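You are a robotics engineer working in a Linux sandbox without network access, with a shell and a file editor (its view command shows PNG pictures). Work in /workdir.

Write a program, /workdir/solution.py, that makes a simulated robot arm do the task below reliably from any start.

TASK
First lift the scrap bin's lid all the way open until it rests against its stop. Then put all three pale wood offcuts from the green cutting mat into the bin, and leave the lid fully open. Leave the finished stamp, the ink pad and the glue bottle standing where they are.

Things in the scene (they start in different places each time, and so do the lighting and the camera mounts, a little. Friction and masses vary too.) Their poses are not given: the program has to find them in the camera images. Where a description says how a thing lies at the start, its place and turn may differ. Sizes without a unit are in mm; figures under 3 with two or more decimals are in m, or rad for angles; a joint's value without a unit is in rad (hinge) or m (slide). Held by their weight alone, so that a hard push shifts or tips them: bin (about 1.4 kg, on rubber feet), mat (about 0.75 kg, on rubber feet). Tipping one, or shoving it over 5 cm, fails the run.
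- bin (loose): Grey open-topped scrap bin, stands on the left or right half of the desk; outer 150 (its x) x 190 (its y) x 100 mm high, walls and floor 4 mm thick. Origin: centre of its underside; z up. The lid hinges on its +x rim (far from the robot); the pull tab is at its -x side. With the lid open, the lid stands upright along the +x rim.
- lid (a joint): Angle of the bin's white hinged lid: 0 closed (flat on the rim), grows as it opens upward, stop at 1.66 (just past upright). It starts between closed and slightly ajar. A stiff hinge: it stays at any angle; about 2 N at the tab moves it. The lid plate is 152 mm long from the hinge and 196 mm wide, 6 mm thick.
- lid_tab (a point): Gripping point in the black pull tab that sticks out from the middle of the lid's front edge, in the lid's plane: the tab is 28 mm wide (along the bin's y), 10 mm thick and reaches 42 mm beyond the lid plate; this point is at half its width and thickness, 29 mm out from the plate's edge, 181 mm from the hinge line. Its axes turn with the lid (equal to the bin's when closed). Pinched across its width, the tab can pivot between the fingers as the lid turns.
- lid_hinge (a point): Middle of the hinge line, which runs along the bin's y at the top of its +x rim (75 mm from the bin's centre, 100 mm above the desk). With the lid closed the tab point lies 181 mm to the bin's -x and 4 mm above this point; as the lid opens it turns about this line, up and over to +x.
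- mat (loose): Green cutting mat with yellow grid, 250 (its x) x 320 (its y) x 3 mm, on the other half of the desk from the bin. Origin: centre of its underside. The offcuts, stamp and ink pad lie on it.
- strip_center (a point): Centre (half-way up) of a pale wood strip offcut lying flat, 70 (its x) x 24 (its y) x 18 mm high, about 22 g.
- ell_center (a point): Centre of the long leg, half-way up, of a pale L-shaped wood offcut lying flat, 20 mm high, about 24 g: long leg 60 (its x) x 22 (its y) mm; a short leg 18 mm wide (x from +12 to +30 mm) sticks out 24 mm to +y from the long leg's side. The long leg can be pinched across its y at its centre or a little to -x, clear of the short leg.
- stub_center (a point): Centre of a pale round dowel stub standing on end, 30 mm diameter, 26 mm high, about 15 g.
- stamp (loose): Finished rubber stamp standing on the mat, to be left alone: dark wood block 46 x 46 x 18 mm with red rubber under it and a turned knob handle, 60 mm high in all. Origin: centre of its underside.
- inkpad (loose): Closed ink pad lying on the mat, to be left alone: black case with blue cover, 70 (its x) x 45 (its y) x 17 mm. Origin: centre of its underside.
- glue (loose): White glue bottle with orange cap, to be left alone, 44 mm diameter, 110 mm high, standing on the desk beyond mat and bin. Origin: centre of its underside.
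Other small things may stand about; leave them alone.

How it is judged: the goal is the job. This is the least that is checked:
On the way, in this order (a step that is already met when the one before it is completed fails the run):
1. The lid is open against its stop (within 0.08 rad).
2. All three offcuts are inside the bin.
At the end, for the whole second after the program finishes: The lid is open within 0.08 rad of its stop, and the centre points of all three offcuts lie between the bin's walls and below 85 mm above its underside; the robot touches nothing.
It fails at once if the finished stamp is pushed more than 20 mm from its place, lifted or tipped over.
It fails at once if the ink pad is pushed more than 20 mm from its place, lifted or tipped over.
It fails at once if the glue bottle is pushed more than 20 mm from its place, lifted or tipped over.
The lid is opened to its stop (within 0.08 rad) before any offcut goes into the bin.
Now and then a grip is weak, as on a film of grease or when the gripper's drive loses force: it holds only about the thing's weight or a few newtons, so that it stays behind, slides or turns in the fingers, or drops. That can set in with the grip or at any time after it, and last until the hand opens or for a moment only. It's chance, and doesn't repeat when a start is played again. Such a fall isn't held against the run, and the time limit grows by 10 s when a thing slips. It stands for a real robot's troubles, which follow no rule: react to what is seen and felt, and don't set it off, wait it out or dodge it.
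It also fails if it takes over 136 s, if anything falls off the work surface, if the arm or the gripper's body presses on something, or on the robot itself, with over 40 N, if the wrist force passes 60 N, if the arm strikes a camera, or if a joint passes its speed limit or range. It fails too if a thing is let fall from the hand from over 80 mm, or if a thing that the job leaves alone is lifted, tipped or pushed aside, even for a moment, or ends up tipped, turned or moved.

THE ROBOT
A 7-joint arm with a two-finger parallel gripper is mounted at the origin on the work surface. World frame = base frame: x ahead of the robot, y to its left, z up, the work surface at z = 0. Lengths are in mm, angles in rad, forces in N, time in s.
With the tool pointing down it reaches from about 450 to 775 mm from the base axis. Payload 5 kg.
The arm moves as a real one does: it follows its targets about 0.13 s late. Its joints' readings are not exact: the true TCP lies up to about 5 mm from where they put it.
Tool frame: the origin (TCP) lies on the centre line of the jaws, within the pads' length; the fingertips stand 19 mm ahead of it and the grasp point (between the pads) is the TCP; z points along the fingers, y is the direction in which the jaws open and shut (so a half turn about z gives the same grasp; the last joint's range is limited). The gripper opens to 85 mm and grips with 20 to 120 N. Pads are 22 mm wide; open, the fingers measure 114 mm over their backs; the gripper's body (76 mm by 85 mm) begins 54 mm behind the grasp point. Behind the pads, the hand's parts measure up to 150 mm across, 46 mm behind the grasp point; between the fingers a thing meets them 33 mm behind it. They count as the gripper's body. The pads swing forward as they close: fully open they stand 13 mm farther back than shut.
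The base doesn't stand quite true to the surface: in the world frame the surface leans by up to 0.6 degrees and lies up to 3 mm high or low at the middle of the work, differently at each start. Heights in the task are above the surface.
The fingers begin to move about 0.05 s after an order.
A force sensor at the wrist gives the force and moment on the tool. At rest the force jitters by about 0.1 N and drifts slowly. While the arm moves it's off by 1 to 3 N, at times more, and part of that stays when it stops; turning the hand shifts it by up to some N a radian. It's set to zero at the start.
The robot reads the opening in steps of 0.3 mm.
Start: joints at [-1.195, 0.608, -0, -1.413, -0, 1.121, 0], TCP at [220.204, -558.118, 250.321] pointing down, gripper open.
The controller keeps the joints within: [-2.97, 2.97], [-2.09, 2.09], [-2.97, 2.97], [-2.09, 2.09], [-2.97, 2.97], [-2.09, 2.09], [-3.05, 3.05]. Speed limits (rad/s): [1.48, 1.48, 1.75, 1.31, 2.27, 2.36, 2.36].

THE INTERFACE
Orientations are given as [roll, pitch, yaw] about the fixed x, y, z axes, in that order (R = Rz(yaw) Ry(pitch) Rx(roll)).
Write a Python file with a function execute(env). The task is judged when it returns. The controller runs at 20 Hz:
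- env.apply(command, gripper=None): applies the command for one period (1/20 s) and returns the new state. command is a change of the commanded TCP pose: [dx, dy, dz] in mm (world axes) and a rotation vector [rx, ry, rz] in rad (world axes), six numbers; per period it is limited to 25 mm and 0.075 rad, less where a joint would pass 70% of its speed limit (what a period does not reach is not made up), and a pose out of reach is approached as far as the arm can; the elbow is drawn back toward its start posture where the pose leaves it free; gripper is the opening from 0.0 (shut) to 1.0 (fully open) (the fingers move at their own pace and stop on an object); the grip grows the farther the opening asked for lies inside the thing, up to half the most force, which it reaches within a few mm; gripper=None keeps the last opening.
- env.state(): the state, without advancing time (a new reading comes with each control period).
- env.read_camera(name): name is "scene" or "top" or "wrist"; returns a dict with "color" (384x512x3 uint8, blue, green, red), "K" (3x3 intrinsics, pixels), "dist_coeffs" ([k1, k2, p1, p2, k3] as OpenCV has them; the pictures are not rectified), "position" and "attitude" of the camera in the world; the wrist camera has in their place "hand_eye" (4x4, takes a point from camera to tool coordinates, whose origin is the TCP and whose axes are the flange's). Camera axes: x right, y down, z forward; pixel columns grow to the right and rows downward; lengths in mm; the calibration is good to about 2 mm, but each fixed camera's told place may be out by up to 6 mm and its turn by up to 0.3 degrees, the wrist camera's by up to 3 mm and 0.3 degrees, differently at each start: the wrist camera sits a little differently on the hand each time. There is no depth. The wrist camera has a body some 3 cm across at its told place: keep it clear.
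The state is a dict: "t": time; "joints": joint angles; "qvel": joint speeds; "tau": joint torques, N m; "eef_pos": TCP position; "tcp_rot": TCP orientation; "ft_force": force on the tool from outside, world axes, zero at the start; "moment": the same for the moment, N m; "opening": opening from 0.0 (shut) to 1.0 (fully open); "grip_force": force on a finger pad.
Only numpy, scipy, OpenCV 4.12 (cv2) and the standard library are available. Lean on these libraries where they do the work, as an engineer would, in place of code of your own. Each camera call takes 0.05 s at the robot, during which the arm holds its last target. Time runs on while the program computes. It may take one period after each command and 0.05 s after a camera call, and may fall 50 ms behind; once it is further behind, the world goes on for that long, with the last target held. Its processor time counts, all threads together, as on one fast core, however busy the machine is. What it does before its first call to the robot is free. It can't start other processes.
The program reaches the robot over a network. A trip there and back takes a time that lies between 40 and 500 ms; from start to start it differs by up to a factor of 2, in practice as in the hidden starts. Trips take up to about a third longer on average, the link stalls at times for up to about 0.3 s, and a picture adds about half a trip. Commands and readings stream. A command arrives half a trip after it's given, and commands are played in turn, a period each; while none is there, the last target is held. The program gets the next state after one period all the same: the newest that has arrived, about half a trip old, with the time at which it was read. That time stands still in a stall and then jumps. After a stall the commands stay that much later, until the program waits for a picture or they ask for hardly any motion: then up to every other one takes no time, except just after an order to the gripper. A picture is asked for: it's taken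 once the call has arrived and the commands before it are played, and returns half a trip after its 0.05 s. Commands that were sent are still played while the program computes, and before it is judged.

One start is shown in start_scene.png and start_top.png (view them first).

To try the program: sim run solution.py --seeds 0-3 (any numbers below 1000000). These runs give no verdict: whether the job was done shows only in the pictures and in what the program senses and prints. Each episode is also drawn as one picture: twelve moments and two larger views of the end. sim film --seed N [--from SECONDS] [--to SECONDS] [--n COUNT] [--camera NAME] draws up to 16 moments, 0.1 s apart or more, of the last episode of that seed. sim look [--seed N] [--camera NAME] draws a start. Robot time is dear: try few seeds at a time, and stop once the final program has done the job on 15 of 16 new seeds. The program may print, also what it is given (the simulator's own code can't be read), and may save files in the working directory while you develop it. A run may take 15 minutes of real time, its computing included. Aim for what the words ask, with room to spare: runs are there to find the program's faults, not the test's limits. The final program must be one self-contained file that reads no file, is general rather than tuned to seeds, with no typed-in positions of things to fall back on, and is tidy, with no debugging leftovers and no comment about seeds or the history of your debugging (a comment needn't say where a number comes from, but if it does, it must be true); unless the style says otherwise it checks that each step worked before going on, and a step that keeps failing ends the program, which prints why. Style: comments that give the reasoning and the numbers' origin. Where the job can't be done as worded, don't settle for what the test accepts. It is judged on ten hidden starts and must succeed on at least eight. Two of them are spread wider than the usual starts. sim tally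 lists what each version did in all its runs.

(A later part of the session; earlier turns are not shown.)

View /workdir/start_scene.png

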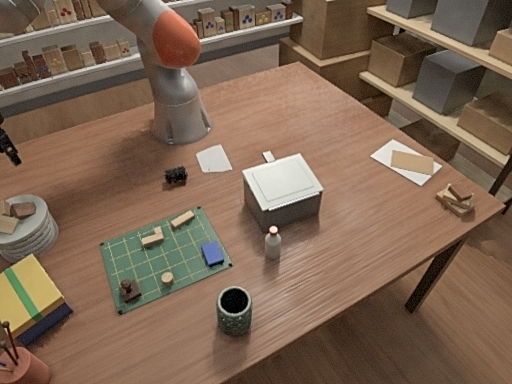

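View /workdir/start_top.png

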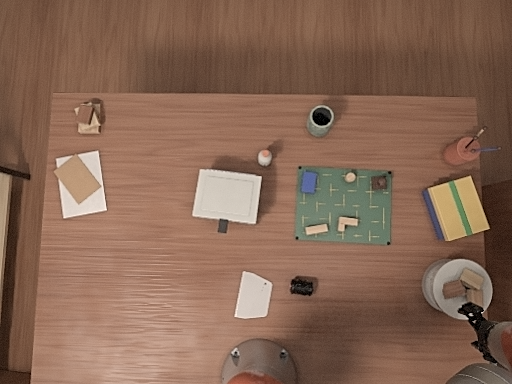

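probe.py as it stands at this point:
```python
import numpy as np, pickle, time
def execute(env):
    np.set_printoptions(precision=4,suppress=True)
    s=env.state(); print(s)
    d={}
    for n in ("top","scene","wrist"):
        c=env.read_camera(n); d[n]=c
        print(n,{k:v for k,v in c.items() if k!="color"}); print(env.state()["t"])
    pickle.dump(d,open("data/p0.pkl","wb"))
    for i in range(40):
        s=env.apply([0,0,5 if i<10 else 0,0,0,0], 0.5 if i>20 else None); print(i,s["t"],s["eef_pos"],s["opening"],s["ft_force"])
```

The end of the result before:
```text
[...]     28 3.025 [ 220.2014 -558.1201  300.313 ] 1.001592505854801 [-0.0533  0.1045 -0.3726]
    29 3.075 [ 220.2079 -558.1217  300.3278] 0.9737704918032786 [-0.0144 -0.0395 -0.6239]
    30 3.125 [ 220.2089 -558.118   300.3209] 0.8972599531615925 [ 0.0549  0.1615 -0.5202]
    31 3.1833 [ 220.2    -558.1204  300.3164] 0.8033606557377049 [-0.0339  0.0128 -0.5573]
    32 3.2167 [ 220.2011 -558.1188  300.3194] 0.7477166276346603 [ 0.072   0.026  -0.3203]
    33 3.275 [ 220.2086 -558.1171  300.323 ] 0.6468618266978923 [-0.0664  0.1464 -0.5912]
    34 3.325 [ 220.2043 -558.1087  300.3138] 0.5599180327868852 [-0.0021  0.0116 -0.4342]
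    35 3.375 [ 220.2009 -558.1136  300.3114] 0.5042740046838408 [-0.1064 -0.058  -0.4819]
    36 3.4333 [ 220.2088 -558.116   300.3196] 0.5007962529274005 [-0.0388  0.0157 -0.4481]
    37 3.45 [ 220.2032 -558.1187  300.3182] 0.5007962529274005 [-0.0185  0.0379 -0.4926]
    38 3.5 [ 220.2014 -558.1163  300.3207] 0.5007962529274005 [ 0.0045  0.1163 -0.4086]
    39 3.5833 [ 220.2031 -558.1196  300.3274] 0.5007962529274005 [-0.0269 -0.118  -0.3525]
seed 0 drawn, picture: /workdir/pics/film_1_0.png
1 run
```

```bash
cd /workdir; cat > lib0.py <<'E'
import numpy as np, cv2, pickle
from scipy.spatial.transform import Rotation
DT=0.05
def rot(rpy): return Rotation.from_euler("xyz",rpy).as_matrix()
def wrap(a): return (a+np.pi)%(2*np.pi)-np.pi
class View:
    def __init__(s,shot,state=None):
        s.img=shot["color"]; s.K=np.asarray(shot["K"],float); s.dist=np.asarray(shot["dist_coeffs"],float)
        if "hand_eye" in shot:
            Rt=rot(state["tcp_rot"]); H=np.asarray(shot["hand_eye"])
            s.R=Rt@H[:3,:3]; s.p=state["eef_pos"]+Rt@H[:3,3]
        else: s.R=rot(shot["attitude"]); s.p=np.asarray(shot["position"],float)
    def project(s,P):
        c=(np.asarray(P,float)-s.p)@s.R
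        n=c[...,:2]/c[...,2:]
        n=n*(1+s.dist[0]*(n*n).sum(-1,keepdims=True))
        return n*[s.K[0,0],s.K[1,1]]+s.K[:2,2]
    def plan(s,img,z,x0,y0,nx,ny,res):
        X,Y=np.meshgrid(x0+res*np.arange(nx),y0+res*np.arange(ny))
        uv=s.project(np.dstack([X,Y,np.full(X.shape,z)])).astype(np.float32)
        return cv2.remap(img,uv[...,0],uv[...,1],cv2.INTER_LINEAR)
def coarse(top):
    f=top.img.astype(np.float32)+1; b,g,r=cv2.split(f)
    white=np.clip((b/r-0.68)/0.14,0,1)*np.clip((r-90)/50,0,1)
    green=np.clip((g/r-0.95)/0.15,0,1)
    out=[]
    for im,z,(a,bb) in ((white,110,(152,196)),(green,3,(250,320))):
        P=top.plan(im,z,200,-600,200,300,4.); best=(-9,)
        n=int(np.hypot(a,bb)/8)+6
        X,Y=np.meshgrid(*[4.*np.arange(-n,n+1)]*2)
        for yaw in np.radians(np.arange(-40,41,2)):
            u=X*np.cos(yaw)+Y*np.sin(yaw); v=-X*np.sin(yaw)+Y*np.cos(yaw)
            d=np.maximum(abs(u)-a/2,abs(v)-bb/2); i=d<0; o=(d>0)&(d<20)
            S=cv2.filter2D(P,-1,(i/i.sum()-o/o.sum()).astype(np.float32),borderType=cv2.BORDER_CONSTANT)
            _,m,_,l=cv2.minMaxLoc(S)
            if m>best[0]: best=(m,200+4*l[0],-600+4*l[1],yaw)
        out.append(best)
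    return out
class Arm:
    def __init__(s,env):
        s.env=env; s.st=env.state(); s.pose=np.r_[s.st["eef_pos"],s.st["tcp_rot"][2]]; s.log=[]
    def step(s,pose,grip=None):
        d=pose-s.pose; s.st=s.env.apply([*d[:3],0,0,d[3]],grip); s.pose=np.array(pose,float); s.log.append((s.pose.copy(),s.st))
    def hold(s,n,grip=None):
        for _ in range(n): s.step(s.pose,grip)
    def move(s,p,v=200,grip=None):
        p=np.array(p,float); a=s.pose.copy()
        T=max(np.linalg.norm(p[:3]-a[:3])/v,abs(p[3]-a[3])/0.85,0.4); n=int(T/DT)+1
        for i in range(1,n+1): s.step(a+(p-a)*(1-np.cos(np.pi*i/n))/2,grip)
    def shot(s,names=("wrist",)):
        s.hold(8); o=[]
        for n in names:
            c=s.env.read_camera(n); s.st=s.env.state(); o.append((n,c,s.st))
        print("shot",round(s.st["t"],2),(s.st["eef_pos"]-s.pose[:3]).round(2),wrap(s.st["tcp_rot"][2]-s.pose[3]).round(4),s.st["joints"].round(2),s.st["ft_force"].round(1))
        return o
E
cat lib0.py > probe.py; cat >> probe.py <<'E'
def execute(env):
    A=Arm(env); D=A.shot(("top","scene","wrist"))
    (s1,lx,ly,lyaw),(s2,mx,my,myaw)=coarse(View(D[0][1])); print(s1,lx,ly,lyaw,s2,mx,my,myaw)
    A.move(A.pose+[0,0,80,0])
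    def at(x,y,yaw,u,v,z,dy=0): return [x+u*np.cos(yaw)-v*np.sin(yaw),y+u*np.sin(yaw)+v*np.cos(yaw),z,yaw+dy]
    A.move(at(mx,my,myaw,0,-20,340)); D+=A.shot()
    A.move(at(mx,my,myaw,-40,-20,200)); D+=A.shot()
    A.move(at(mx,my,myaw,20,50,120)); D+=A.shot()
    A.move(at(mx,my,myaw,0,0,300,1.57)); D+=A.shot()
    A.move(at(lx,ly,lyaw,-20,-20,330)); D+=A.shot()
    A.move(at(lx,ly,lyaw,-106,0,300)); D+=A.shot()
    A.move(at(lx,ly,lyaw,-106,0,185)); D+=A.shot()
    A.hold(12,0.55); D+=A.shot()
    A.hold(12,0.0); D+=A.shot()
    pickle.dump(D,open(f"data/a_{int(lx)}_{int(ly)}.pkl","wb"))
E
python3 -c "
from lib0 import *
d=pickle.load(open('data/p0.pkl','rb'))
print(coarse(View(d['top'])))
for i in range(1,13):
    c=dict(d['top']); c['color']=cv2.imread(f'pics/look_{i}.png'); print(np.round(coarse(View(c)),2).tolist())
"
```

```text
[(0.8957401514053345, 584, 136, np.float64(-0.24434609527920614)), (0.789924144744873, 592, -204, np.float64(0.06981317007977318))]
[[0.9, 584.0, 136.0, -0.24], [0.79, 592.0, -204.0, 0.07]]
[[0.92, 588.0, -116.0, 0.24], [0.82, 584.0, 292.0, 0.0]]
[[0.93, 556.0, 224.0, -0.24], [0.76, 564.0, -124.0, -0.24]]
[[0.96, 640.0, -184.0, 0.0], [0.77, 644.0, 180.0, -0.17]]
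[[0.95, 568.0, 136.0, -0.24], [0.77, 544.0, -244.0, -0.14]]
[[0.94, 540.0, -128.0, -0.1], [0.84, 568.0, 276.0, -0.17]]
[[0.92, 516.0, 272.0, -0.1], [0.74, 532.0, -88.0, -0.07]]
[[0.91, 588.0, -152.0, -0.17], [0.78, 604.0, 228.0, 0.1]]
[[0.92, 504.0, 212.0, 0.1], [0.79, 520.0, -196.0, -0.07]]
[[0.94, 544.0, -140.0, 0.14], [0.77, 540.0, 196.0, 0.17]]
[[0.95, 524.0, 164.0, -0.21], [0.74, 500.0, -212.0, 0.07]]
[[0.93, 532.0, 260.0, -0.24], [0.77, 540.0, -88.0, -0.14]]
```

```bash
cd /workdir; sim run probe.py --seeds 0-2; ls data; cat > mont.py <<'E'
import sys,pickle,cv2,numpy as np
def mont(ims,f='m.png',c=3):
    ims=list(ims)
    while len(ims)%c: ims.append(np.zeros_like(ims[0]))
    cv2.imwrite(f,np.vstack([np.hstack(ims[i:i+c]) for i in range(0,len(ims),c)]))
if __name__=="__main__":
    D=pickle.load(open(sys.argv[1],'rb')); mont([d[1]['color'] for d in D])
E
python3 mont.py data/a_584_136.pkl
```

View /workdir/m.png

```text
seed 0: ran (23.76 s, 0.52 s of it while the program computed)
  peaks (forces smoothed over 0.04 s; joint_speed as a share of its limit): {'wrist_N': 2.56, 'joint_speed': 0.68}
  printed:
    shot 1.94 [-0.    0.01 -0.01] 0.0 [-1.19  0.61  0.   -1.41 -0.    1.12 -0.  ] [ 0.1  0.1 -0. ]
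    0.8955479264259338 584 136 -0.24434609527920614 0.789572536945343 592 -204 0.06981317007977318
    shot 6.47 [-0.    0.01 -0.  ] 0.0 [-0.48  0.62  0.2  -1.16 -0.12  1.37 -0.36] [-1.5 -0.3 -0.3]
    shot 8.22 [-0.    0.01 -0.  ] 0.0 [-0.47  0.67  0.12 -1.46 -0.09  1.02 -0.4 ] [-1.2 -0.4  0.1]
    shot 9.85 [-0.    0.02 -0.  ] 0.0 [-0.29  0.83  0.08 -1.39 -0.07  0.92 -0.27] [-1.4 -0.8 -0.2]
    shot 12.7 [-0.01  0.02 -0.01] 0.0 [-0.49  0.63  0.26 -1.26 -0.16  1.27 -1.87] [-1.1 -1.7 -0.2]
    shot 15.96 [-0. -0. -0.] -0.0 [ 0.26  0.48 -0.06 -1.41  0.03  1.26  0.44] [-1.1 -0.4 -0.3]
    shot 17.48 [-0.01 -0.   -0.01] -0.0 [ 0.35  0.36 -0.03 -1.66  0.01  1.12  0.56] [-1.2 -0.2 -0.2]
    shot 19.07 [ 0.   -0.02 -0.  ] -0.0 [ 0.34  0.51 -0.02 -1.77  0.01  0.86  0.56] [-1.4 -0.2 -0.4]
    shot 20.67 [ 0.   -0.02  0.  ] -0.0 [ 0.33  0.51 -0.01 -1.77  0.01  0.86  0.56] [-1.2  0.1 -0.2]
    shot 22.15 [-0.    0.01  0.  ] 0.0 [ 0.33  0.51 -0.01 -1.77  0.01  0.86  0.56] [-1.5  0.3 -0.1]
seed 1: ran (24.76 s, 0.56 s of it while the program computed)
  peaks (forces smoothed over 0.04 s; joint_speed as a share of its limit): {'wrist_N': 2.58, 'joint_speed': 0.66}
  printed:
    shot 1.71 [-0. -0.  0.] -0.0 [-1.19  0.61 -0.   -1.41  0.    1.12  0.  ] [ 0.   0.1 -0.1]
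    0.9084640741348267 584 -100 0.24434609527920614 0.8361055254936218 584 312 -0.03490658503988659
    shot 8.32 [-0.01  0.01  0.01] 0.0 [ 0.34  0.67  0.24 -1.08 -0.15  1.4   0.58] [0.7 0.9 0.2]
    shot 9.99 [0.   0.01 0.01] -0.0 [ 0.4   0.71  0.15 -1.39 -0.11  1.05  0.6 ] [0.2 1.2 0.3]
    shot 11.53 [-0.01  0.    0.  ] 0.0 [ 0.49  1.    0.09 -1.07 -0.08  1.08  0.62] [ 0.3  0.8 -0.1]
    shot 14.27 [-0.01  0.01  0.  ] 0.0 [ 0.36  0.72  0.25 -1.11 -0.17  1.33 -0.95] [-0.5  1.9 -0.4]
    shot 17.39 [-0. -0.  0.] 0.0 [-0.13  0.5  -0.12 -1.37  0.06  1.27 -0.5 ] [0.3 1.3 0. ]
    shot 18.82 [ 1.89 -0.    0.65] -0.0 [-0.17  0.34 -0.1  -1.69  0.04  1.12 -0.53] [ 0.2  1.2 -0.1]
    shot 20.34 [1.9  0.   0.65] -0.0 [-0.2   0.49 -0.07 -1.8   0.04  0.85 -0.53] [0.3 1.3 0. ]
    shot 21.82 [ 1.89 -0.    0.65] -0.0 [-0.22  0.49 -0.05 -1.8   0.03  0.85 -0.52] [0.4 1.1 0. ]
    shot 23.31 [1.89 0.01 0.64] -0.0 [-0.23  0.49 -0.03 -1.8   0.02  0.85 -0.52] [0.2 0.8 0.1]
seed 2: ran (22.51 s, 0.55 s of it while the program computed)
  peaks (forces smoothed over 0.04 s; joint_speed as a share of its limit): {'wrist_N': 2.76, 'joint_speed': 0.7}
  printed:
    shot 1.7 [-0.01 -0.01  0.  ] -0.0 [-1.19  0.61 -0.   -1.41 -0.    1.12  0.  ] [ 0.1 -0.   0.2]
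    0.9189614653587341 552 228 -0.20943951023931956 0.7932830452919006 572 -128 -0.17453292519943295
    shot 6.32 [-0.    0.01  0.  ] 0.0 [-0.39  0.51  0.21 -1.34 -0.1   1.3  -0.01] [-0.2  0.1  0.1]
    shot 7.97 [-0.01  0.   -0.  ] -0.0 [-0.35  0.57  0.13 -1.64 -0.08  0.95 -0.02] [-0.  -0.1 -0. ]
    shot 9.53 [-0.01 -0.    0.  ] -0.0 [-0.19  0.79  0.08 -1.47 -0.07  0.88  0.09] [-0.3 -0.3 -0.1]
    shot 12.3 [-0.01  0.01  0.  ] -0.0 [-0.4   0.54  0.28 -1.4  -0.15  1.22 -1.51] [-0.1  0.2  0.1]
    shot 15.1 [ 0.92 -6.56 -0.58] 0.0309 [ 0.36  0.46  0.02 -1.43 -0.01  1.25  0.56] [-0.1  0.2 -0.2]
    shot 16.5 [ 0.91 -6.56 -0.58] 0.0309 [ 0.47  0.37  0.03 -1.65 -0.01  1.13  0.69] [ 0.6 -0.1 -0.1]
    shot 18.08 [ 0.91 -6.55 -0.58] 0.0309 [ 0.48  0.52  0.02 -1.76 -0.01  0.86  0.69] [0.1 0.2 0.1]
    shot 19.57 [ 0.92 -6.55 -0.58] 0.0309 [ 0.48  0.52  0.02 -1.76 -0.01  0.86  0.68] [-0.1  0.5  0.1]
    shot 21.06 [ 0.92 -6.56 -0.58] 0.0309 [ 0.49  0.52  0.01 -1.76 -0.01  0.86  0.68] [-0.1  0.4  0.1]
seed 0 drawn, picture: /workdir/pics/film_4_0.png
seed 1 drawn, picture: /workdir/pics/film_4_1.png
seed 2 drawn, picture: /workdir/pics/film_4_2.png
3 run
a_552_228.pkl
a_584_-100.pkl
a_584_136.pkl
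p0.pkl
```

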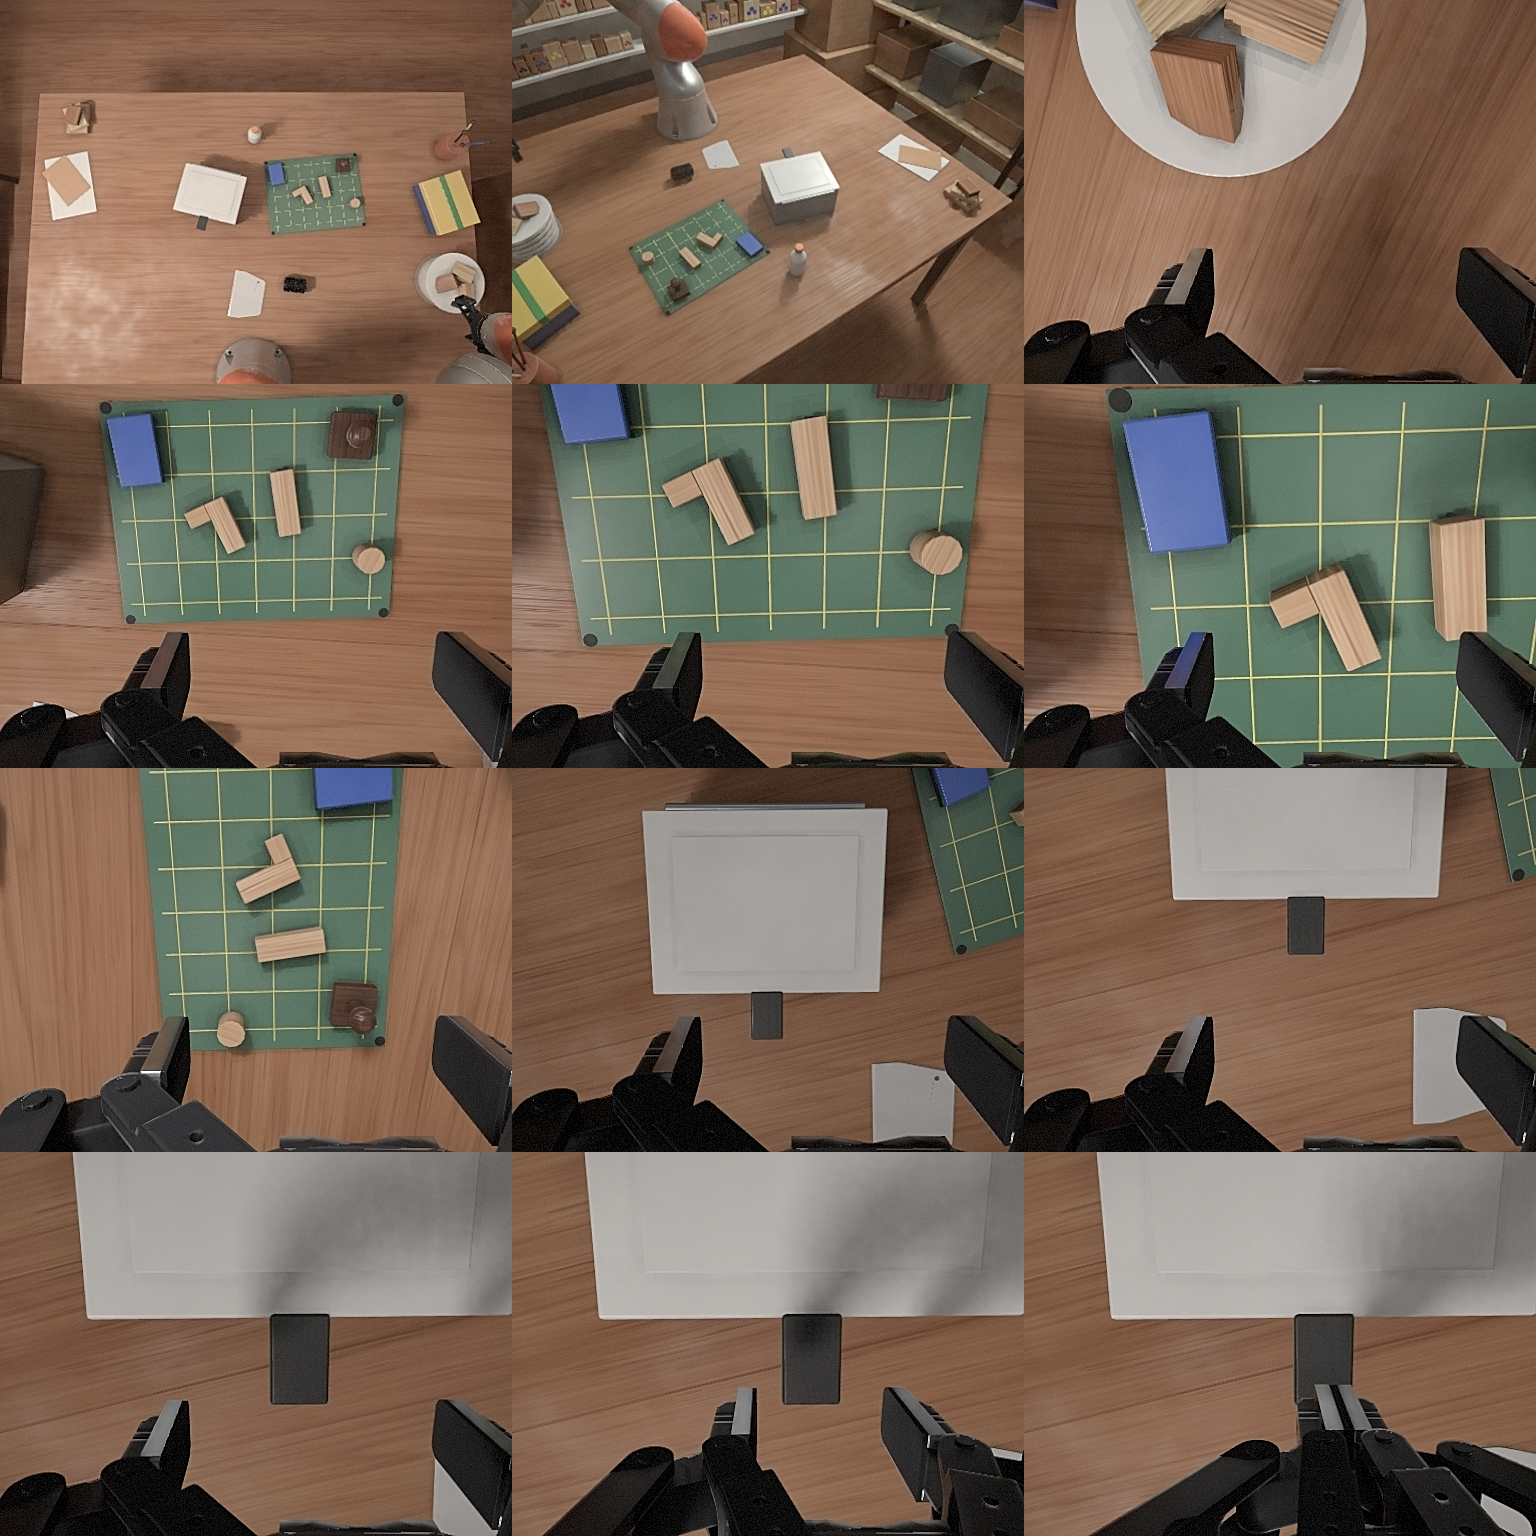

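```bash
cd /workdir; cat > t1.py <<'E'
from lib0 import *; import glob; from mont import mont
np.set_printoptions(precision=2,suppress=True)
ims=[]
for f in sorted(glob.glob('data/a_*')):
    D=pickle.load(open(f,'rb'))
    print(D[3][1]['hand_eye'],D[3][1]['K'],D[3][1]['dist_coeffs'])
    for k,(w,z) in ((2,(42.5,6)),(4,(42.5,6)),(11,(0,19))):
        v=View(D[k][1],dict(tcp_rot=[0,0,0],eef_pos=np.zeros(3)))
        im=cv2.resize(v.img[210:384,140:512],None,fx=2,fy=2,interpolation=cv2.INTER_CUBIC); im=(255*(im/255.)**0.6).astype(np.uint8)
        for s in (-1,1):
            P=np.array([[11,s*w,z-37.5],[11,s*w,z],[-11,s*w,z],[-11,s*w,z-37.5]])
            uv=(v.project(P)-[140,210]+.5)*2-.5
            cv2.polylines(im,[(uv*16).astype(np.int32)],False,(0,255,0),1,cv2.LINE_AA,4)
        ims.append(im)
mont(ims)
E
python3 t1.py
```

View /workdir/m.png

```text
[[  -0.     -0.97   -0.26   66.38]
 [   1.     -0.     -0.    -20.94]
 [  -0.     -0.26    0.97 -123.25]
 [   0.      0.      0.      1.  ]] [[402.21   0.   252.76]
 [  0.   402.21 181.18]
 [  0.     0.     1.  ]] [0.03 0.   0.   0.   0.  ]
[[  -0.     -0.97   -0.26   66.39]
 [   1.     -0.     -0.    -20.93]
 [  -0.     -0.26    0.97 -123.25]
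 [   0.      0.      0.      1.  ]] [[402.21   0.   252.76]
 [  0.   402.21 181.18]
 [  0.     0.     1.  ]] [0.03 0.   0.   0.   0.  ]
[[  -0.     -0.97   -0.26   66.39]
 [   1.     -0.     -0.    -20.93]
 [  -0.     -0.26    0.97 -123.24]
 [   0.      0.      0.      1.  ]] [[402.21   0.   252.76]
 [  0.   402.21 181.18]
 [  0.     0.     1.  ]] [0.03 0.   0.   0.   0.  ]
```

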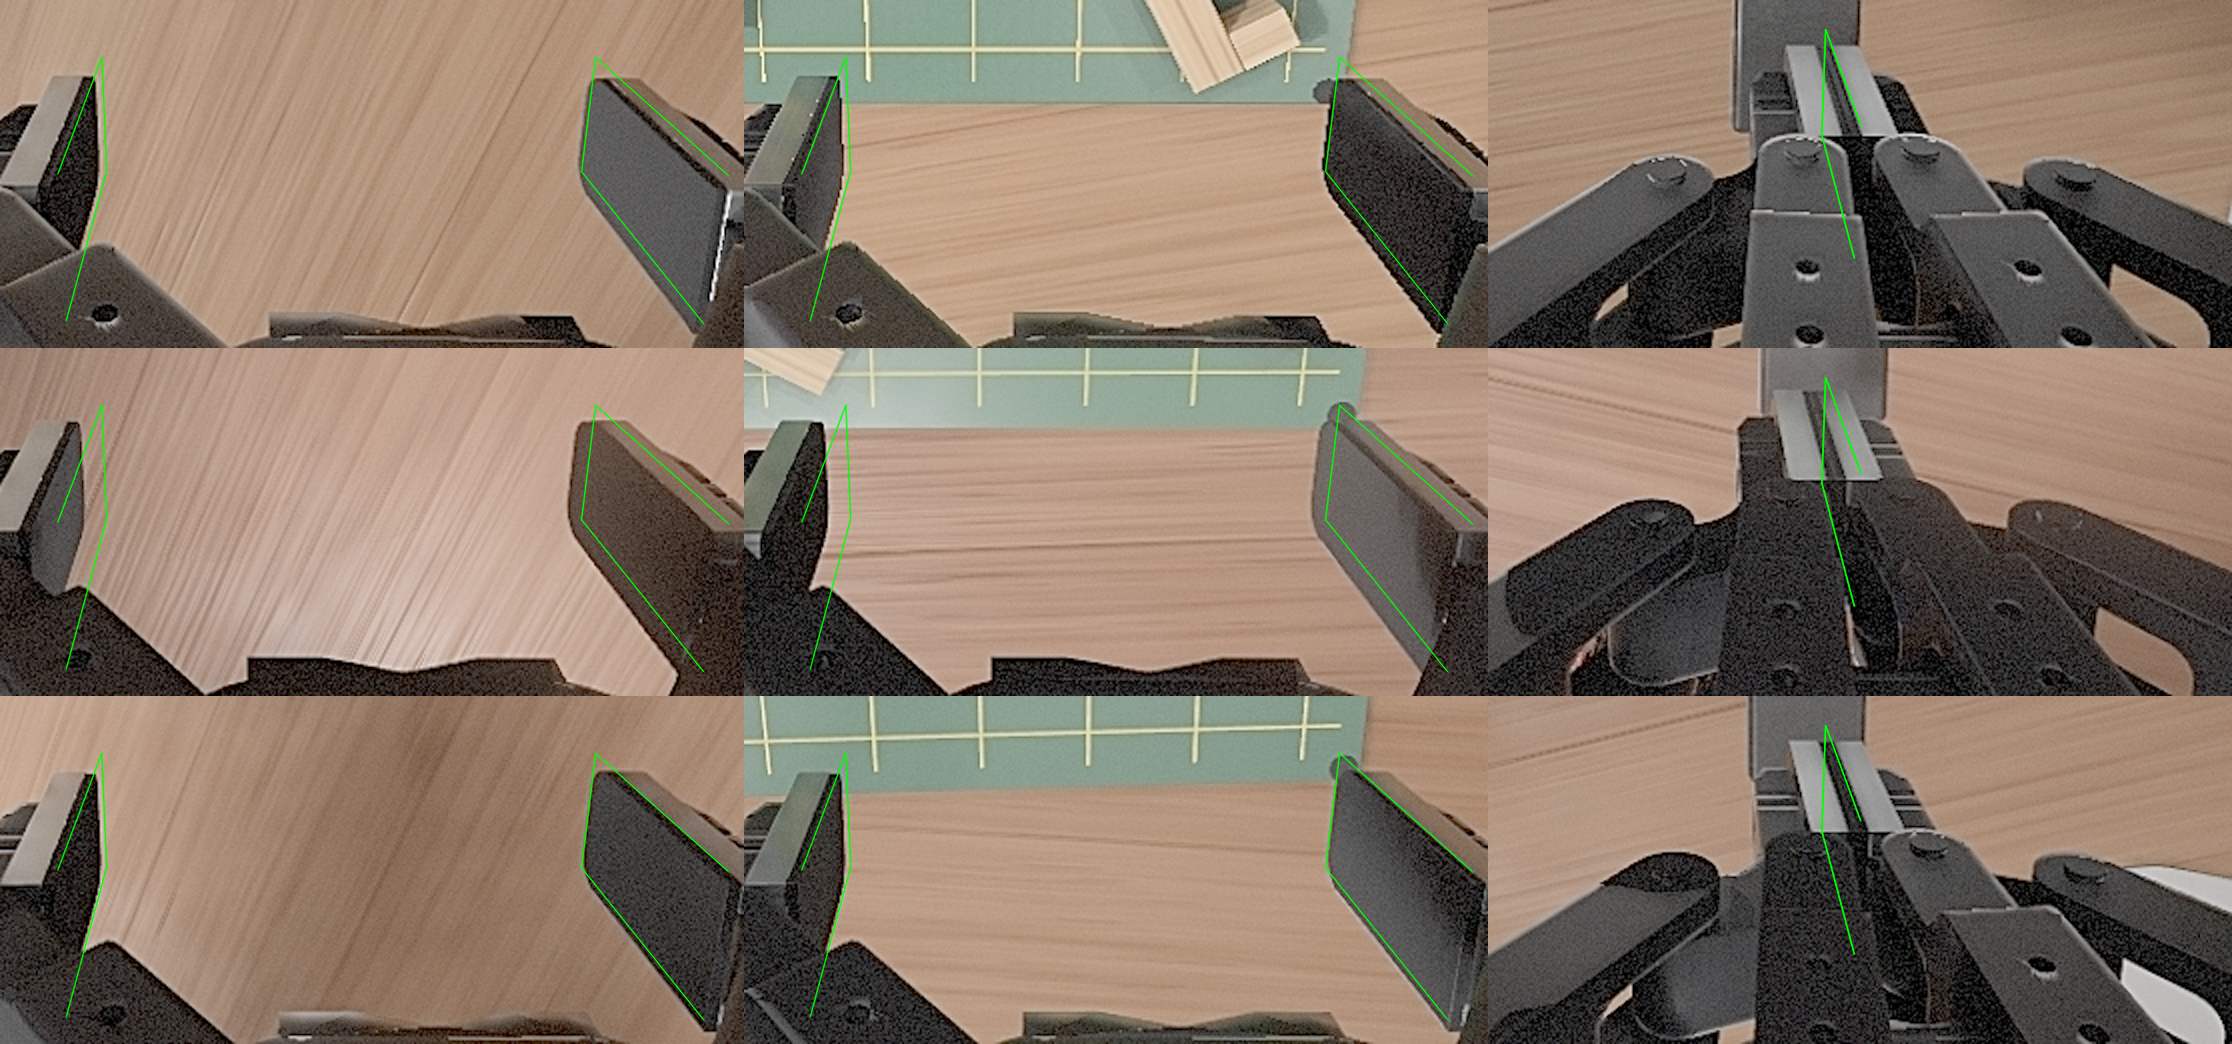

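```bash
cd /workdir; cat > fit0.py <<'E'
from lib0 import *
from scipy.optimize import least_squares
from scipy.ndimage import map_coordinates
def box(x0,x1,y0,y1,z0,z1): return np.array([[x,y,z] for x in (x0,x1) for y in (y0,y1) for z in (z0,z1)],float)
def Rz(a): return rot([0,0,a])
def outline(view,parts,step=5):
    """silhouette samples: (part, i, j, frac) -> weights on stacked vertices"""
    V=np.vstack(parts); uv=view.project(V).astype(np.float32); off=np.cumsum([0]+[len(p) for p in parts])
    hulls=[off[k]+cv2.convexHull(uv[off[k]:off[k+1]],returnPoints=False).ravel() for k in range(len(parts))]
    out=[]
    for k,h in enumerate(hulls):
        for i,j in zip(h,np.roll(h,-1)):
            e=uv[j]-uv[i]; L=np.hypot(*e); n=int(round(L/step))
            if n==0: continue
            nor=np.array([e[1],-e[0]])/L
            for f in (np.arange(n)+.5)/n:
                p=uv[i]+f*e+2*nor
                if all(cv2.pointPolygonTest(uv[g],(float(p[0]),float(p[1])),False)<0 for m,g in enumerate(hulls) if m!=k):
                    out.append((i,j,f,*nor,k))
    o=np.array(out); return o[:,0].astype(int),o[:,1].astype(int),o[:,2:3],o[:,3:5],o[:,5].astype(int)
def edges(view,parts,feats,reach,step=5):
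    i,j,f,nor,k=outline(view,parts,step); V=np.vstack(parts); uv=view.project(V[i]*(1-f)+V[j]*f)
    s=np.arange(-reach-1,reach+1.01,.25); P=uv[:,None]+s[None,:,None]*nor[:,None]
    prof=np.zeros(P.shape[:2])
    for m,F in enumerate(feats): prof[k==m]=map_coordinates(F,[P[k==m,:,1],P[k==m,:,0]],order=1,mode='nearest')
    g=prof[:,:-8]-prof[:,8:]; b=g.argmax(1); st=g.max(1)
    # centroid near peak
    w=np.clip(g-.5*st[:,None],0,None)*(abs(np.arange(g.shape[1])-b[:,None])<=8)
    d=(w*s[4:-4]).sum(1)/(w.sum(1)+1e-9)
    q=uv+d[:,None]*nor
    ok=(st>.2)&(q[:,0]>4)&(q[:,0]<507)&(q[:,1]>4)&((q[:,1]<240)|((q[:,1]<310)&(q[:,0]>200)&(q[:,0]<415)))
    return i[ok],j[ok],f[ok],nor[ok],q[ok]
def fit(views,model,p,featf,reaches=(14,6,3),prior=None,camf=None):
    p=np.array(p,float); F=[featf(v) for v in views]
    for reach in reaches:
        if camf: camf(p)
        E=[edges(v,model(p),f,reach) for v,f in zip(views,F)]
        def res(p):
            if camf: camf(p)
            V=np.vstack(model(p))
            return np.concatenate([((v.project(V[i]*(1-f)+V[j]*f)-q)*n).sum(1) for v,(i,j,f,n,q) in zip(views,E)]+([prior(p)] if prior else []))
        r=least_squares(res,p,loss='cauchy',f_scale=reach/5,x_scale='jac'); p=r.x
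    return p,np.median(abs(r.fun)),len(r.fun),E
def lg(v): return np.log(v.img.astype(np.float32)+8)
def mat_model(p): return [box(-125,125,-160,160,0,3)@Rz(p[3]).T+p[:3]]
def mat_feat(v): L=lg(v); return [L[...,1]-L[...,2]]
def lid_model(p):
    R=Rz(p[3])@rot([0,p[4],0]); h=p[:3]+Rz(p[3])@[75,0,100]
    return [b@R.T+h for b in (box(-152,0,-98,98,0,6),box(-194,-152,-14,14,-1,9))]
def lid_feat(v): L=lg(v); return [L[...,0],-L[...,2]]
def draw(v,parts,E=None):
    im=v.img.copy()
    if E is not None:
        for q in E[4]: cv2.circle(im,tuple((q*16).astype(int)),12,(0,0,255),-1,cv2.LINE_AA,4)
    for P in parts: cv2.polylines(im,[(cv2.convexHull(v.project(P).astype(np.float32))*16).astype(np.int32)],True,(0,255,0),1,cv2.LINE_AA,4)
    return im
E
cat > t2.py <<'E'
from fit0 import *; import glob; from mont import mont
np.set_printoptions(precision=3,suppress=True,linewidth=150)
ims=[]
for f in sorted(glob.glob('data/a_*')):
    D=pickle.load(open(f,'rb')); print(f)
    (s1,lx,ly,lyaw),(s2,mx,my,myaw)=coarse(View(D[0][1]))
    V=[View(d[1],d[2]) for d in D]
    p=[mx,my,0,myaw]
    for k in (3,4,6):
        q,m,n,E=fit([V[k]],mat_model,p,mat_feat); print('mat',k,q,m,n)
        if k==3: p=q; ims.append(draw(V[k],mat_model(q),E[0]))
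    W=[V[k] for k in (3,4,5,6)]; base=[(v.p.copy(),v.R.copy(),v.K.copy(),rot(D[k][2]['tcp_rot'])) for v,k in zip(W,(3,4,5,6))]
    def camf(p):
        for v,(p0,R0,K0,Rt) in zip(W,base):
            v.p=p0+Rt@[p[4],p[5],0]; v.R=R0@rot(p[6:9]); v.K=K0.copy(); v.K[0,0]*=1+p[9]; v.K[1,1]*=1+p[9]
    def mm(p): return [box(-125,125,-160,160,0,3)@rot([p[10],p[11],p[3]]).T+p[:3]]
    q,m,n,E=fit(W,mm,np.r_[p,np.zeros(8)],mat_feat,camf=camf); print('joint',q[:6],np.degrees(q[6:9]),q[9],np.degrees(q[10:]),m,n)
    p=[lx,ly,0,lyaw,0.05]
    for k in ([7],[7,8],[7,9],[7,8,9]):
        q,m,n,E=fit([V[i] for i in k],lid_model,p,lid_feat); print('lid',k,q,m,n,lid_model(q)[1].mean(0)); p=q
    ims+=[draw(V[7],lid_model(q),E[0]),draw(V[9],lid_model(q),E[2])]
mont(ims)
E
python3 t2.py
```

View /workdir/m.png

```text
data/a_552_228.pkl
mat 3 [ 564.81  -127.53     0.56    -0.178] 0.13868725311843538 136
mat 4 [ 565.077 -127.026    0.587   -0.18 ] 0.13384957168636025 96
mat 6 [ 566.175 -129.285    0.712   -0.181] 0.14958733164514504 119
joint [ 566.544 -128.037    0.517   -0.172    2.114    1.976] [-0.03  -0.178 -0.448] 0.00025343107436296856 [ 0.414 -0.157] 0.12610738079437442 424
lid [7] [541.1   227.498   2.968  -0.202   0.184] 0.17164515214033566 189 [448.66  246.415 138.514]
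lid [7, 8] [541.133 227.481   2.797  -0.202   0.187] 0.16775975394611653 322 [448.819 246.395 138.93 ]
lid [7, 9] [541.209 227.752   3.765  -0.203   0.18 ] 0.3128282250463166 352 [448.658 246.772 138.693]
lid [7, 8, 9] [541.147 227.598   3.401  -0.202   0.186] 0.2419159665221976 485 [448.783 246.54  139.278]
data/a_584_-100.pkl
mat 3 [589.612 309.338   3.011  -0.035] 0.12889780171135715 76
mat 4 [588.965 309.478   3.384  -0.033] 0.15615298674856148 57
mat 6 [586.495 304.577   3.586  -0.034] 0.14707030272466098 96
joint [590.485 305.094   1.759  -0.035   2.401   4.468] [-0.093 -0.094  0.061] 0.005344157096335685 [0.308 0.376] 0.10422097746045851 248
lid [7] [ 586.772 -104.32     1.662    0.229    0.184] 0.21073599560555178 190 [ 494.875 -125.72   137.211]
lid [7, 8] [ 586.954 -104.336    0.32     0.229    0.203] 0.295628453298823 317 [ 495.74  -125.578  139.056]
lid [7, 9] [ 587.351 -104.156    1.274    0.229    0.189] 0.24186185198967242 344 [ 495.625 -125.489  137.676]
lid [7, 8, 9] [ 587.418 -104.222    1.478    0.229    0.189] 0.20455735935094072 471 [ 495.703 -125.563  137.923]
data/a_584_136.pkl
mat 3 [ 591.178 -204.209    4.915    0.095] 0.17334804528582137 161
mat 4 [ 592.008 -204.15     5.468    0.095] 0.14189114653926005 106
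mat 6 [ 591.387 -207.723    4.724    0.095] 0.07704811984937496 135
joint [ 592.781 -206.115    6.13     0.098    0.307    0.948] [ 0.112  0.111 -0.113] -0.0033390244674278246 [ 0.197 -0.381] 0.10168462494654142 433
lid [7] [578.458 137.928   6.899  -0.235   0.078] 0.1850815921664179 185 [483.973 160.599 124.329]
lid [7, 8] [578.683 137.936   6.321  -0.236   0.086] 0.18369386475166732 315 [484.338 160.584 125.092]
lid [7, 9] [578.834 137.826   6.168  -0.235   0.089] 0.18118931367867505 341 [484.539 160.431 125.463]
lid [7, 8, 9] [578.826 137.877   6.178  -0.235   0.088] 0.1926732582541093 471 [484.511 160.484 125.299]
```

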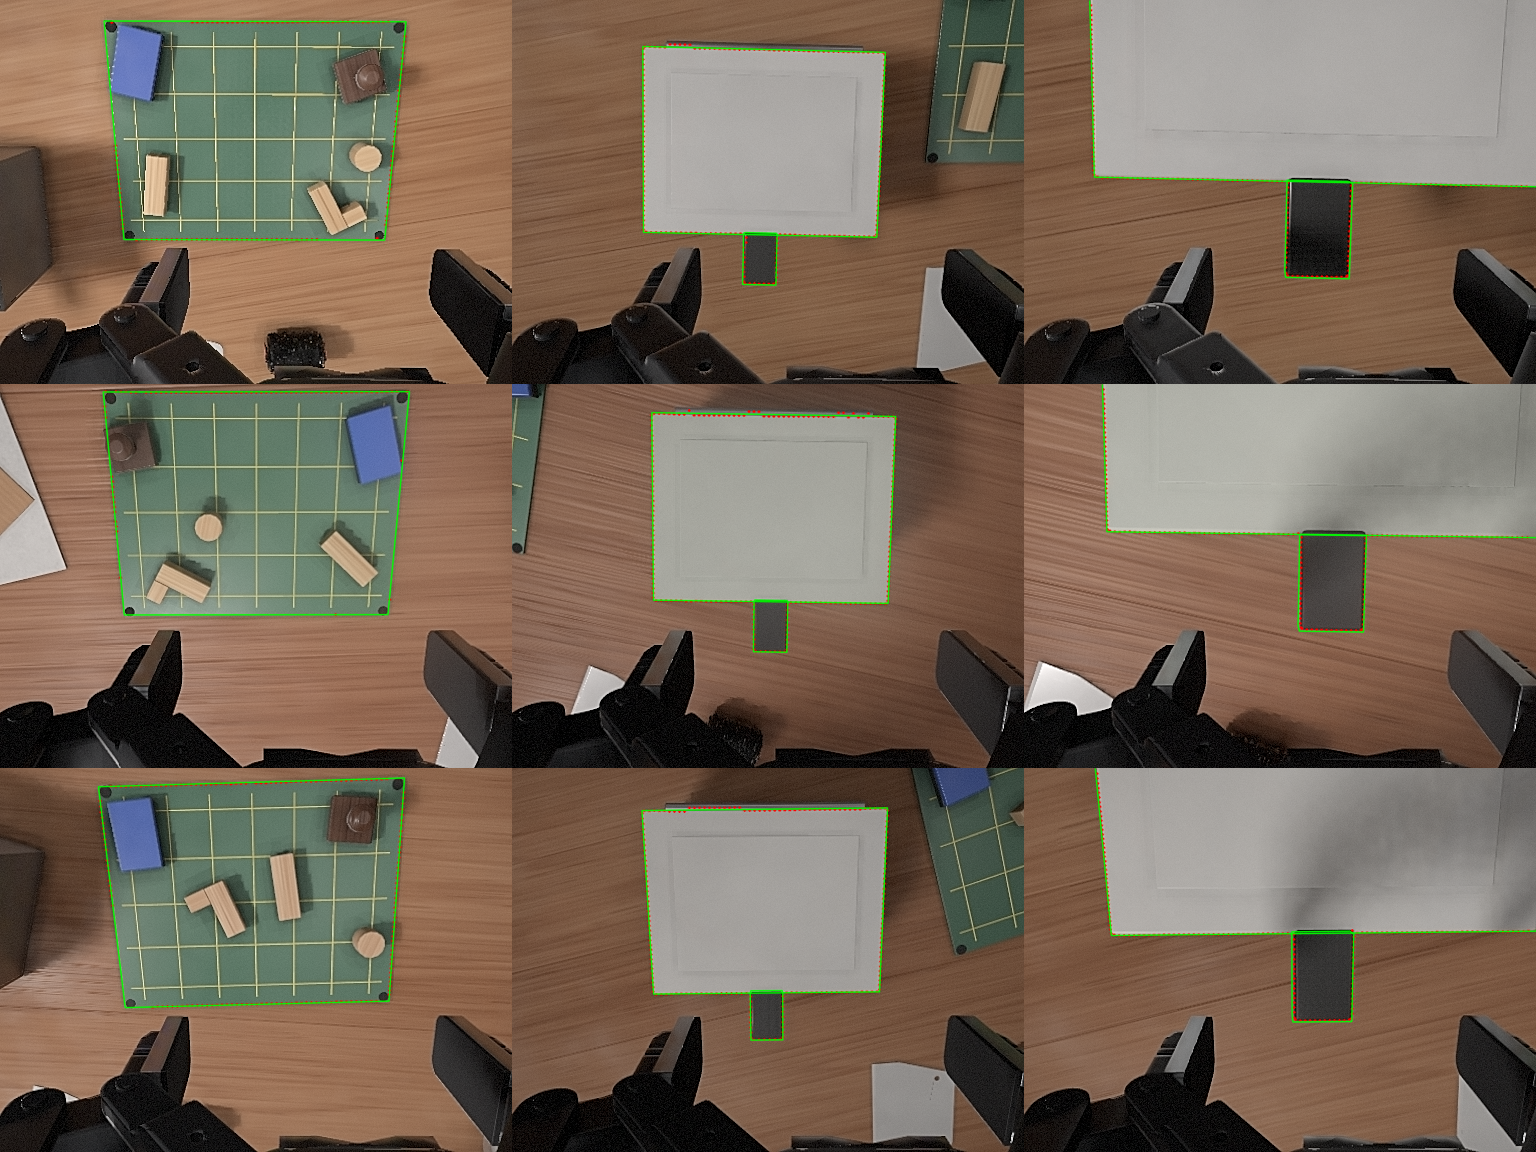

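```bash
cd /workdir; sed -i 's/st>.2)/st>.1)/' fit0.py; (cat lib0.py; tail -n +2 fit0.py) > probe.py; cat >> probe.py <<'E'
def joints(P):
    r=np.hypot(P[:,0],P[:,1]); h=P[:,2]+280-360; d=np.hypot(r,h); az=np.arctan2(P[:,1],P[:,0])
    q4=np.arccos(np.clip((d*d-420**2-400**2)/(2*420*400),-1,1)); q2=np.arctan2(r,h)-np.arctan2(400*np.sin(q4),420+400*np.cos(q4))
    return np.c_[az,q2,q4,np.pi-q2-q4,az-P[:,3]]
def go(A,pts,v=300,grip=None):
    W=np.vstack([A.pose,pts]); P=np.vstack([np.linspace(a,b,30,endpoint=False) for a,b in zip(W,W[1:])]+[W[-1]])
    dt=np.maximum(np.linalg.norm(np.diff(P[:,:3],axis=0),axis=1)/v,(abs(np.diff(joints(P),axis=0))/(0.58*np.array([1.48,1.48,1.31,2.36,2.36]))).max(1))
    t=np.r_[0,np.cumsum(dt+1e-9)]; ts=np.arange(-6,t[-1]/DT+7)*DT
    for p in np.array([np.convolve(np.interp(ts,t,c),np.ones(7)/7,'valid') for c in P.T]).T: A.step(p,grip)
def execute(env):
    np.set_printoptions(precision=2,suppress=True,linewidth=150)
    A=Arm(env); D=A.shot(("top","scene","wrist")); M={}
    (s1,lx,ly,lyaw),(s2,mx,my,myaw)=coarse(View(D[0][1]))
    def at(x,y,yaw,u,v,z,dy=0): return [x+u*np.cos(yaw)-v*np.sin(yaw),y+u*np.sin(yaw)+v*np.cos(yaw),z,yaw+dy]
    def V(k): return View(D[k][1],D[k][2])
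    go(A,[A.pose+[0,0,80,0],at(lx,ly,lyaw,-20,-20,330)]); D+=A.shot()
    p,*_=fit([V(3)],lid_model,[lx,ly,0,lyaw,.1],lid_feat)
    def tab(p,a,r=182): return np.r_[p[:3]+Rz(p[3])@([75,0,100]+rot([0,a,0])@[-r,0,4]),p[3]]
    go(A,[tab(p,p[4])+[0,0,70,0]]); D+=A.shot()
    p,*_=fit([V(3),V(4)],lid_model,p,lid_feat); print(p); M['lid']=p
    go(A,[tab(p,p[4])],100,0.55); A.hold(10); M['grip']=len(A.log)
    for w in (32,30,29,28,27.5,27,26.5): A.hold(10,w/85)
    A.hold(10); D+=A.shot(); M['arc']=len(A.log)
    for a in np.r_[p[4]+(1.6-p[4])*(1-np.cos(np.linspace(0,np.pi,130)))/2,np.linspace(1.6,1.69,50)]: A.step(tab(p,a))
    A.hold(12); D+=A.shot()
    for a in np.linspace(1.69,1.665,15): A.step(tab(p,a))
    A.hold(12); M['end']=len(A.log); A.hold(12,1.0)
    go(A,[A.pose+[-30,0,70,0]]); D+=A.shot()
    az=np.arctan2(p[1],p[0]); y=az+np.clip(wrap(p[3]+np.pi-az),-2.9,2.9)
    q=at(p[0],p[1],p[3],-30,0,350); q[3]=y; go(A,[q]); q=at(p[0],p[1],p[3],-10,0,190); q[3]=y;go(A,[q]); D+=A.shot(("wrist","scene"))
    go(A,[A.pose+[-40,0,150,0],at(mx,my,myaw,0,-20,340)]); D+=A.shot(("wrist","top"))
    v=V(-2); m,*_=fit([v],mat_model,[mx,my,0,myaw],mat_feat); M['mat']=m; print(m)
    L=lg(v); g=((L[...,1]-L[...,2]>.08)&(L[...,1]>L[...,0])).astype(np.uint8); g=cv2.morphologyEx(g,cv2.MORPH_CLOSE,np.ones((5,5)))
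    P=v.plan(g*255,3,m[0]-200,m[1]-200,200,200,2.); _,d,_,l=cv2.minMaxLoc(cv2.distanceTransform((P>128).astype(np.uint8),cv2.DIST_L2,5)); x,y=m[0]-200+2*l[0],m[1]-200+2*l[1]; print(d*2,x,y)
    for a in (1.57,-1.57,0): go(A,[[x,y,150,myaw+a]]); D+=A.shot()
    go(A,[[x,y,m[2]+3+19+8,myaw]],150,0.0); A.hold(15); M['touch']=len(A.log); f0=A.st['ft_force'][2]
    for i in range(130):
        A.step(A.pose-[0,0,.15,0])
        if A.st['ft_force'][2]-f0>4: break
    print('touch',A.st['eef_pos'][2]-19-3,'vision',m[2])
    go(A,[A.pose+[0,0,60,0]]); A.hold(10)
    pickle.dump((D,A.log,M),open(f"data/b_{int(lx)}_{int(ly)}.pkl","wb"))
E
sim run probe.py --seeds 1-3
```

```text
seed 1: ran (53.58 s, 0.69 s of it while the program computed)
  peaks (forces smoothed over 0.04 s; joint_speed as a share of its limit): {'wrist_N': 31.51, 'joint_speed': 0.57}
  printed:
    shot 1.71 [-0. -0.  0.] -0.0 [-1.19  0.61 -0.   -1.41  0.    1.12  0.  ] [ 0.   0.1 -0.1]
    shot 5.74 [-0.    0.01 -0.  ] 0.0 [-0.4   0.51  0.28 -1.37 -0.14  1.28 -0.36] [0.1 1.2 0.2]
    shot 7.55 [-0.01  0.01 -0.  ] 0.0 [-0.38  0.47  0.16 -1.77 -0.09  0.91 -0.41] [0.1 1.  0.1]
    [ 587.54 -104.49    1.9     0.23    0.19]
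    shot 14.07 [ 0.06 -0.33  0.06] -0.0005 [-0.27  0.58  0.02 -1.81 -0.02  0.75 -0.47] [ 0.6 -3.6  1. ]
    shot 24.57 [-0.01 -0.65  0.55] -0.0006 [-0.12  0.8   0.   -1.   -0.    1.34 -0.35] [-1.4 -5.4 11.6]
    shot 28.07 [ 0.   -0.01 -0.  ] -0.0 [-0.13  0.67  0.   -1.04 -0.    1.43 -0.35] [0.5 1.5 0.2]
    shot 32.98 [-0. -0.  0.] 0.0 [-0.03  0.66 -0.23 -1.51  0.17  0.99  2.61] [-1.3  0.3  0.2]
    shot 36.88 [-0. -0.  0.] -0.3702 [ 0.32  0.67  0.26 -1.08 -0.16  1.4   0.96] [0.4 0.6 0.1]
    [590.66 309.47   4.01  -0.03]
    80.0 634.6641297620249 281.47144918043153
    shot 39.38 [-0.01  0.01  0.01] -0.3702 [ 0.27  0.95  0.3  -1.11 -0.27  1.12 -0.6 ] [0.  1.9 0.2]
    shot 42.98 [ 0.   -0.01  0.01] -0.3702 [ 0.55  0.95 -0.26 -1.11  0.23  1.12  2.27] [-0.8  0.2 -0.3]
    shot 45.4 [-0.01  0.01 -0.  ] -0.3702 [ 0.37  0.93  0.09 -1.11 -0.08  1.11  0.87] [0.4 0.4 0.2]
    touch 2.8053460901327547 vision 4.009032164974367
seed 2: ran (53.79 s, 0.54 s of it while the program computed)
  peaks (forces smoothed over 0.04 s; joint_speed as a share of its limit): {'wrist_N': 36.06, 'joint_speed': 0.56}
  printed:
    shot 1.7 [-0.01 -0.01  0.  ] -0.0 [-1.19  0.61 -0.   -1.41 -0.    1.12  0.  ] [ 0.1 -0.   0.2]
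    shot 6.54 [-0.01  0.01  0.01] 0.0 [ 0.15  0.49  0.34 -1.42 -0.17  1.26  0.71] [ 0.4 -0.2 -0.1]
    shot 8.35 [-0.01  0.   -0.  ] -0.0 [ 0.34  0.48  0.22 -1.76 -0.13  0.92  0.82] [ 0.2 -0.   0.4]
    [541.27 227.59   3.65  -0.2    0.18]
    shot 14.87 [-0.18 -0.31 -0.08] -0.0002 [ 0.49  0.58  0.03 -1.8  -0.02  0.76  0.73] [-1.5 -4.1  0.3]
    shot 25.37 [-0.04  0.1   0.52] 0.0 [ 0.31  0.75 -0.   -1.08  0.    1.31  0.52] [-3.1 -0.5 12.5]
    shot 28.86 [-0.01 -0.   -0.  ] -0.0 [ 0.33  0.62  0.   -1.11 -0.    1.41  0.53] [ 0.5 -0.2 -0.1]
    shot 33.92 [-0.01 -0.    0.  ] -0.0 [ 0.25  0.65  0.23 -1.54 -0.16  0.97 -2.41] [-0.8 -0.3  0.2]
    shot 38.12 [-0.01 -0.   -0.  ] 0.3885 [-0.06  0.52 -0.29 -1.34  0.15  1.31 -0.57] [0.1 0.5 0. ]
    [ 564.48 -127.9    -0.34   -0.18]
    103.119384765625 588.4751625306039 -123.9031955533095
    shot 40.51 [-0.  0.  0.] 0.3885 [-0.27  0.74  0.09 -1.48 -0.07  0.93 -1.94] [-0.3 -0.3 -0.1]
    shot 44.13 [-0.01 -0.04  0.01] 0.3884 [ 0.04  0.77 -0.38 -1.48  0.32  0.95  0.93] [ 0.1 -0.3  0. ]
    shot 46.58 [-0.01 -0.01 -0.  ] 0.3885 [-0.25  0.74  0.06 -1.48 -0.05  0.93 -0.39] [ 0.2  0.2 -0.2]
    touch 1.3388209583863393 vision -0.33853153154580995
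seed 3: ran (55.06 s, 0.65 s of it while the program computed)
  peaks (forces smoothed over 0.04 s; joint_speed as a share of its limit): {'wrist_N': 36.55, 'joint_speed': 0.57}
  printed:
    shot 1.98 [ 0.   -0.    0.01] 0.0 [-1.19  0.61 -0.   -1.41  0.    1.12 -0.  ] [-0.2 -0.  -0.1]
    shot 6.06 [0.   0.01 0.01] 0.0 [-0.42  0.62  0.22 -1.19 -0.13  1.34 -0.21] [-0.1 -0.2 -0.3]
    shot 8.03 [0.   0.01 0.  ] 0.0 [-0.39  0.58  0.13 -1.67 -0.09  0.9  -0.27] [-0.  -0.1 -0. ]
    [ 624.85 -152.59    1.92    0.04    0.05]
    shot 14.56 [-0.   -0.34  0.04] -0.0003 [-0.31  0.69  0.01 -1.7  -0.01  0.76 -0.33] [-0.8 -4.6 -0.3]
    shot 25.15 [-0.29 -0.22  0.22] -0.0002 [-0.2   0.95  0.   -0.72 -0.    1.47 -0.24] [-4.7 -2.   5.9]
    shot 28.73 [-0.  0.  0.] 0.0 [-0.21  0.82 -0.   -0.79  0.    1.54 -0.26] [ 0.2 -0.3 -0.6]
    shot 33.88 [-0.01 -0.   -0.  ] 0.0 [-0.11  0.76 -0.21 -1.34  0.17  1.06  2.75] [ 0.  -0.4 -0.3]
    shot 38.06 [-0.01  0.   -0.  ] -0.2723 [ 0.14  0.65  0.28 -1.13 -0.17  1.38  0.81] [-0.1 -0.1 -0.4]
    [616.41 217.7    2.84  -0.13]
    62.71938705444336 556.4097452427742 245.6989394738975
    shot 40.48 [-0.02  0.02  0.  ] -0.2723 [ 0.2   0.78  0.34 -1.46 -0.29  0.96 -0.55] [-0.3 -0.4 -0.5]
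    shot 44.12 [ 0.03 -0.07  0.01] -0.2724 [ 0.61  0.77 -0.3  -1.46  0.25  0.95  2.23] [-0.3 -0.5 -0.6]
    shot 46.59 [-0.01  0.   -0.  ] -0.2723 [ 0.35  0.75  0.1  -1.46 -0.08  0.94  0.89] [-0.2 -0.4 -0.6]
    touch 0.9128708138942301 vision 2.8376024778980065
seed 1 drawn, picture: /workdir/pics/film_7_1.png
seed 2 drawn, picture: /workdir/pics/film_7_2.png
seed 3 drawn, picture: /workdir/pics/film_7_3.png
3 run
```

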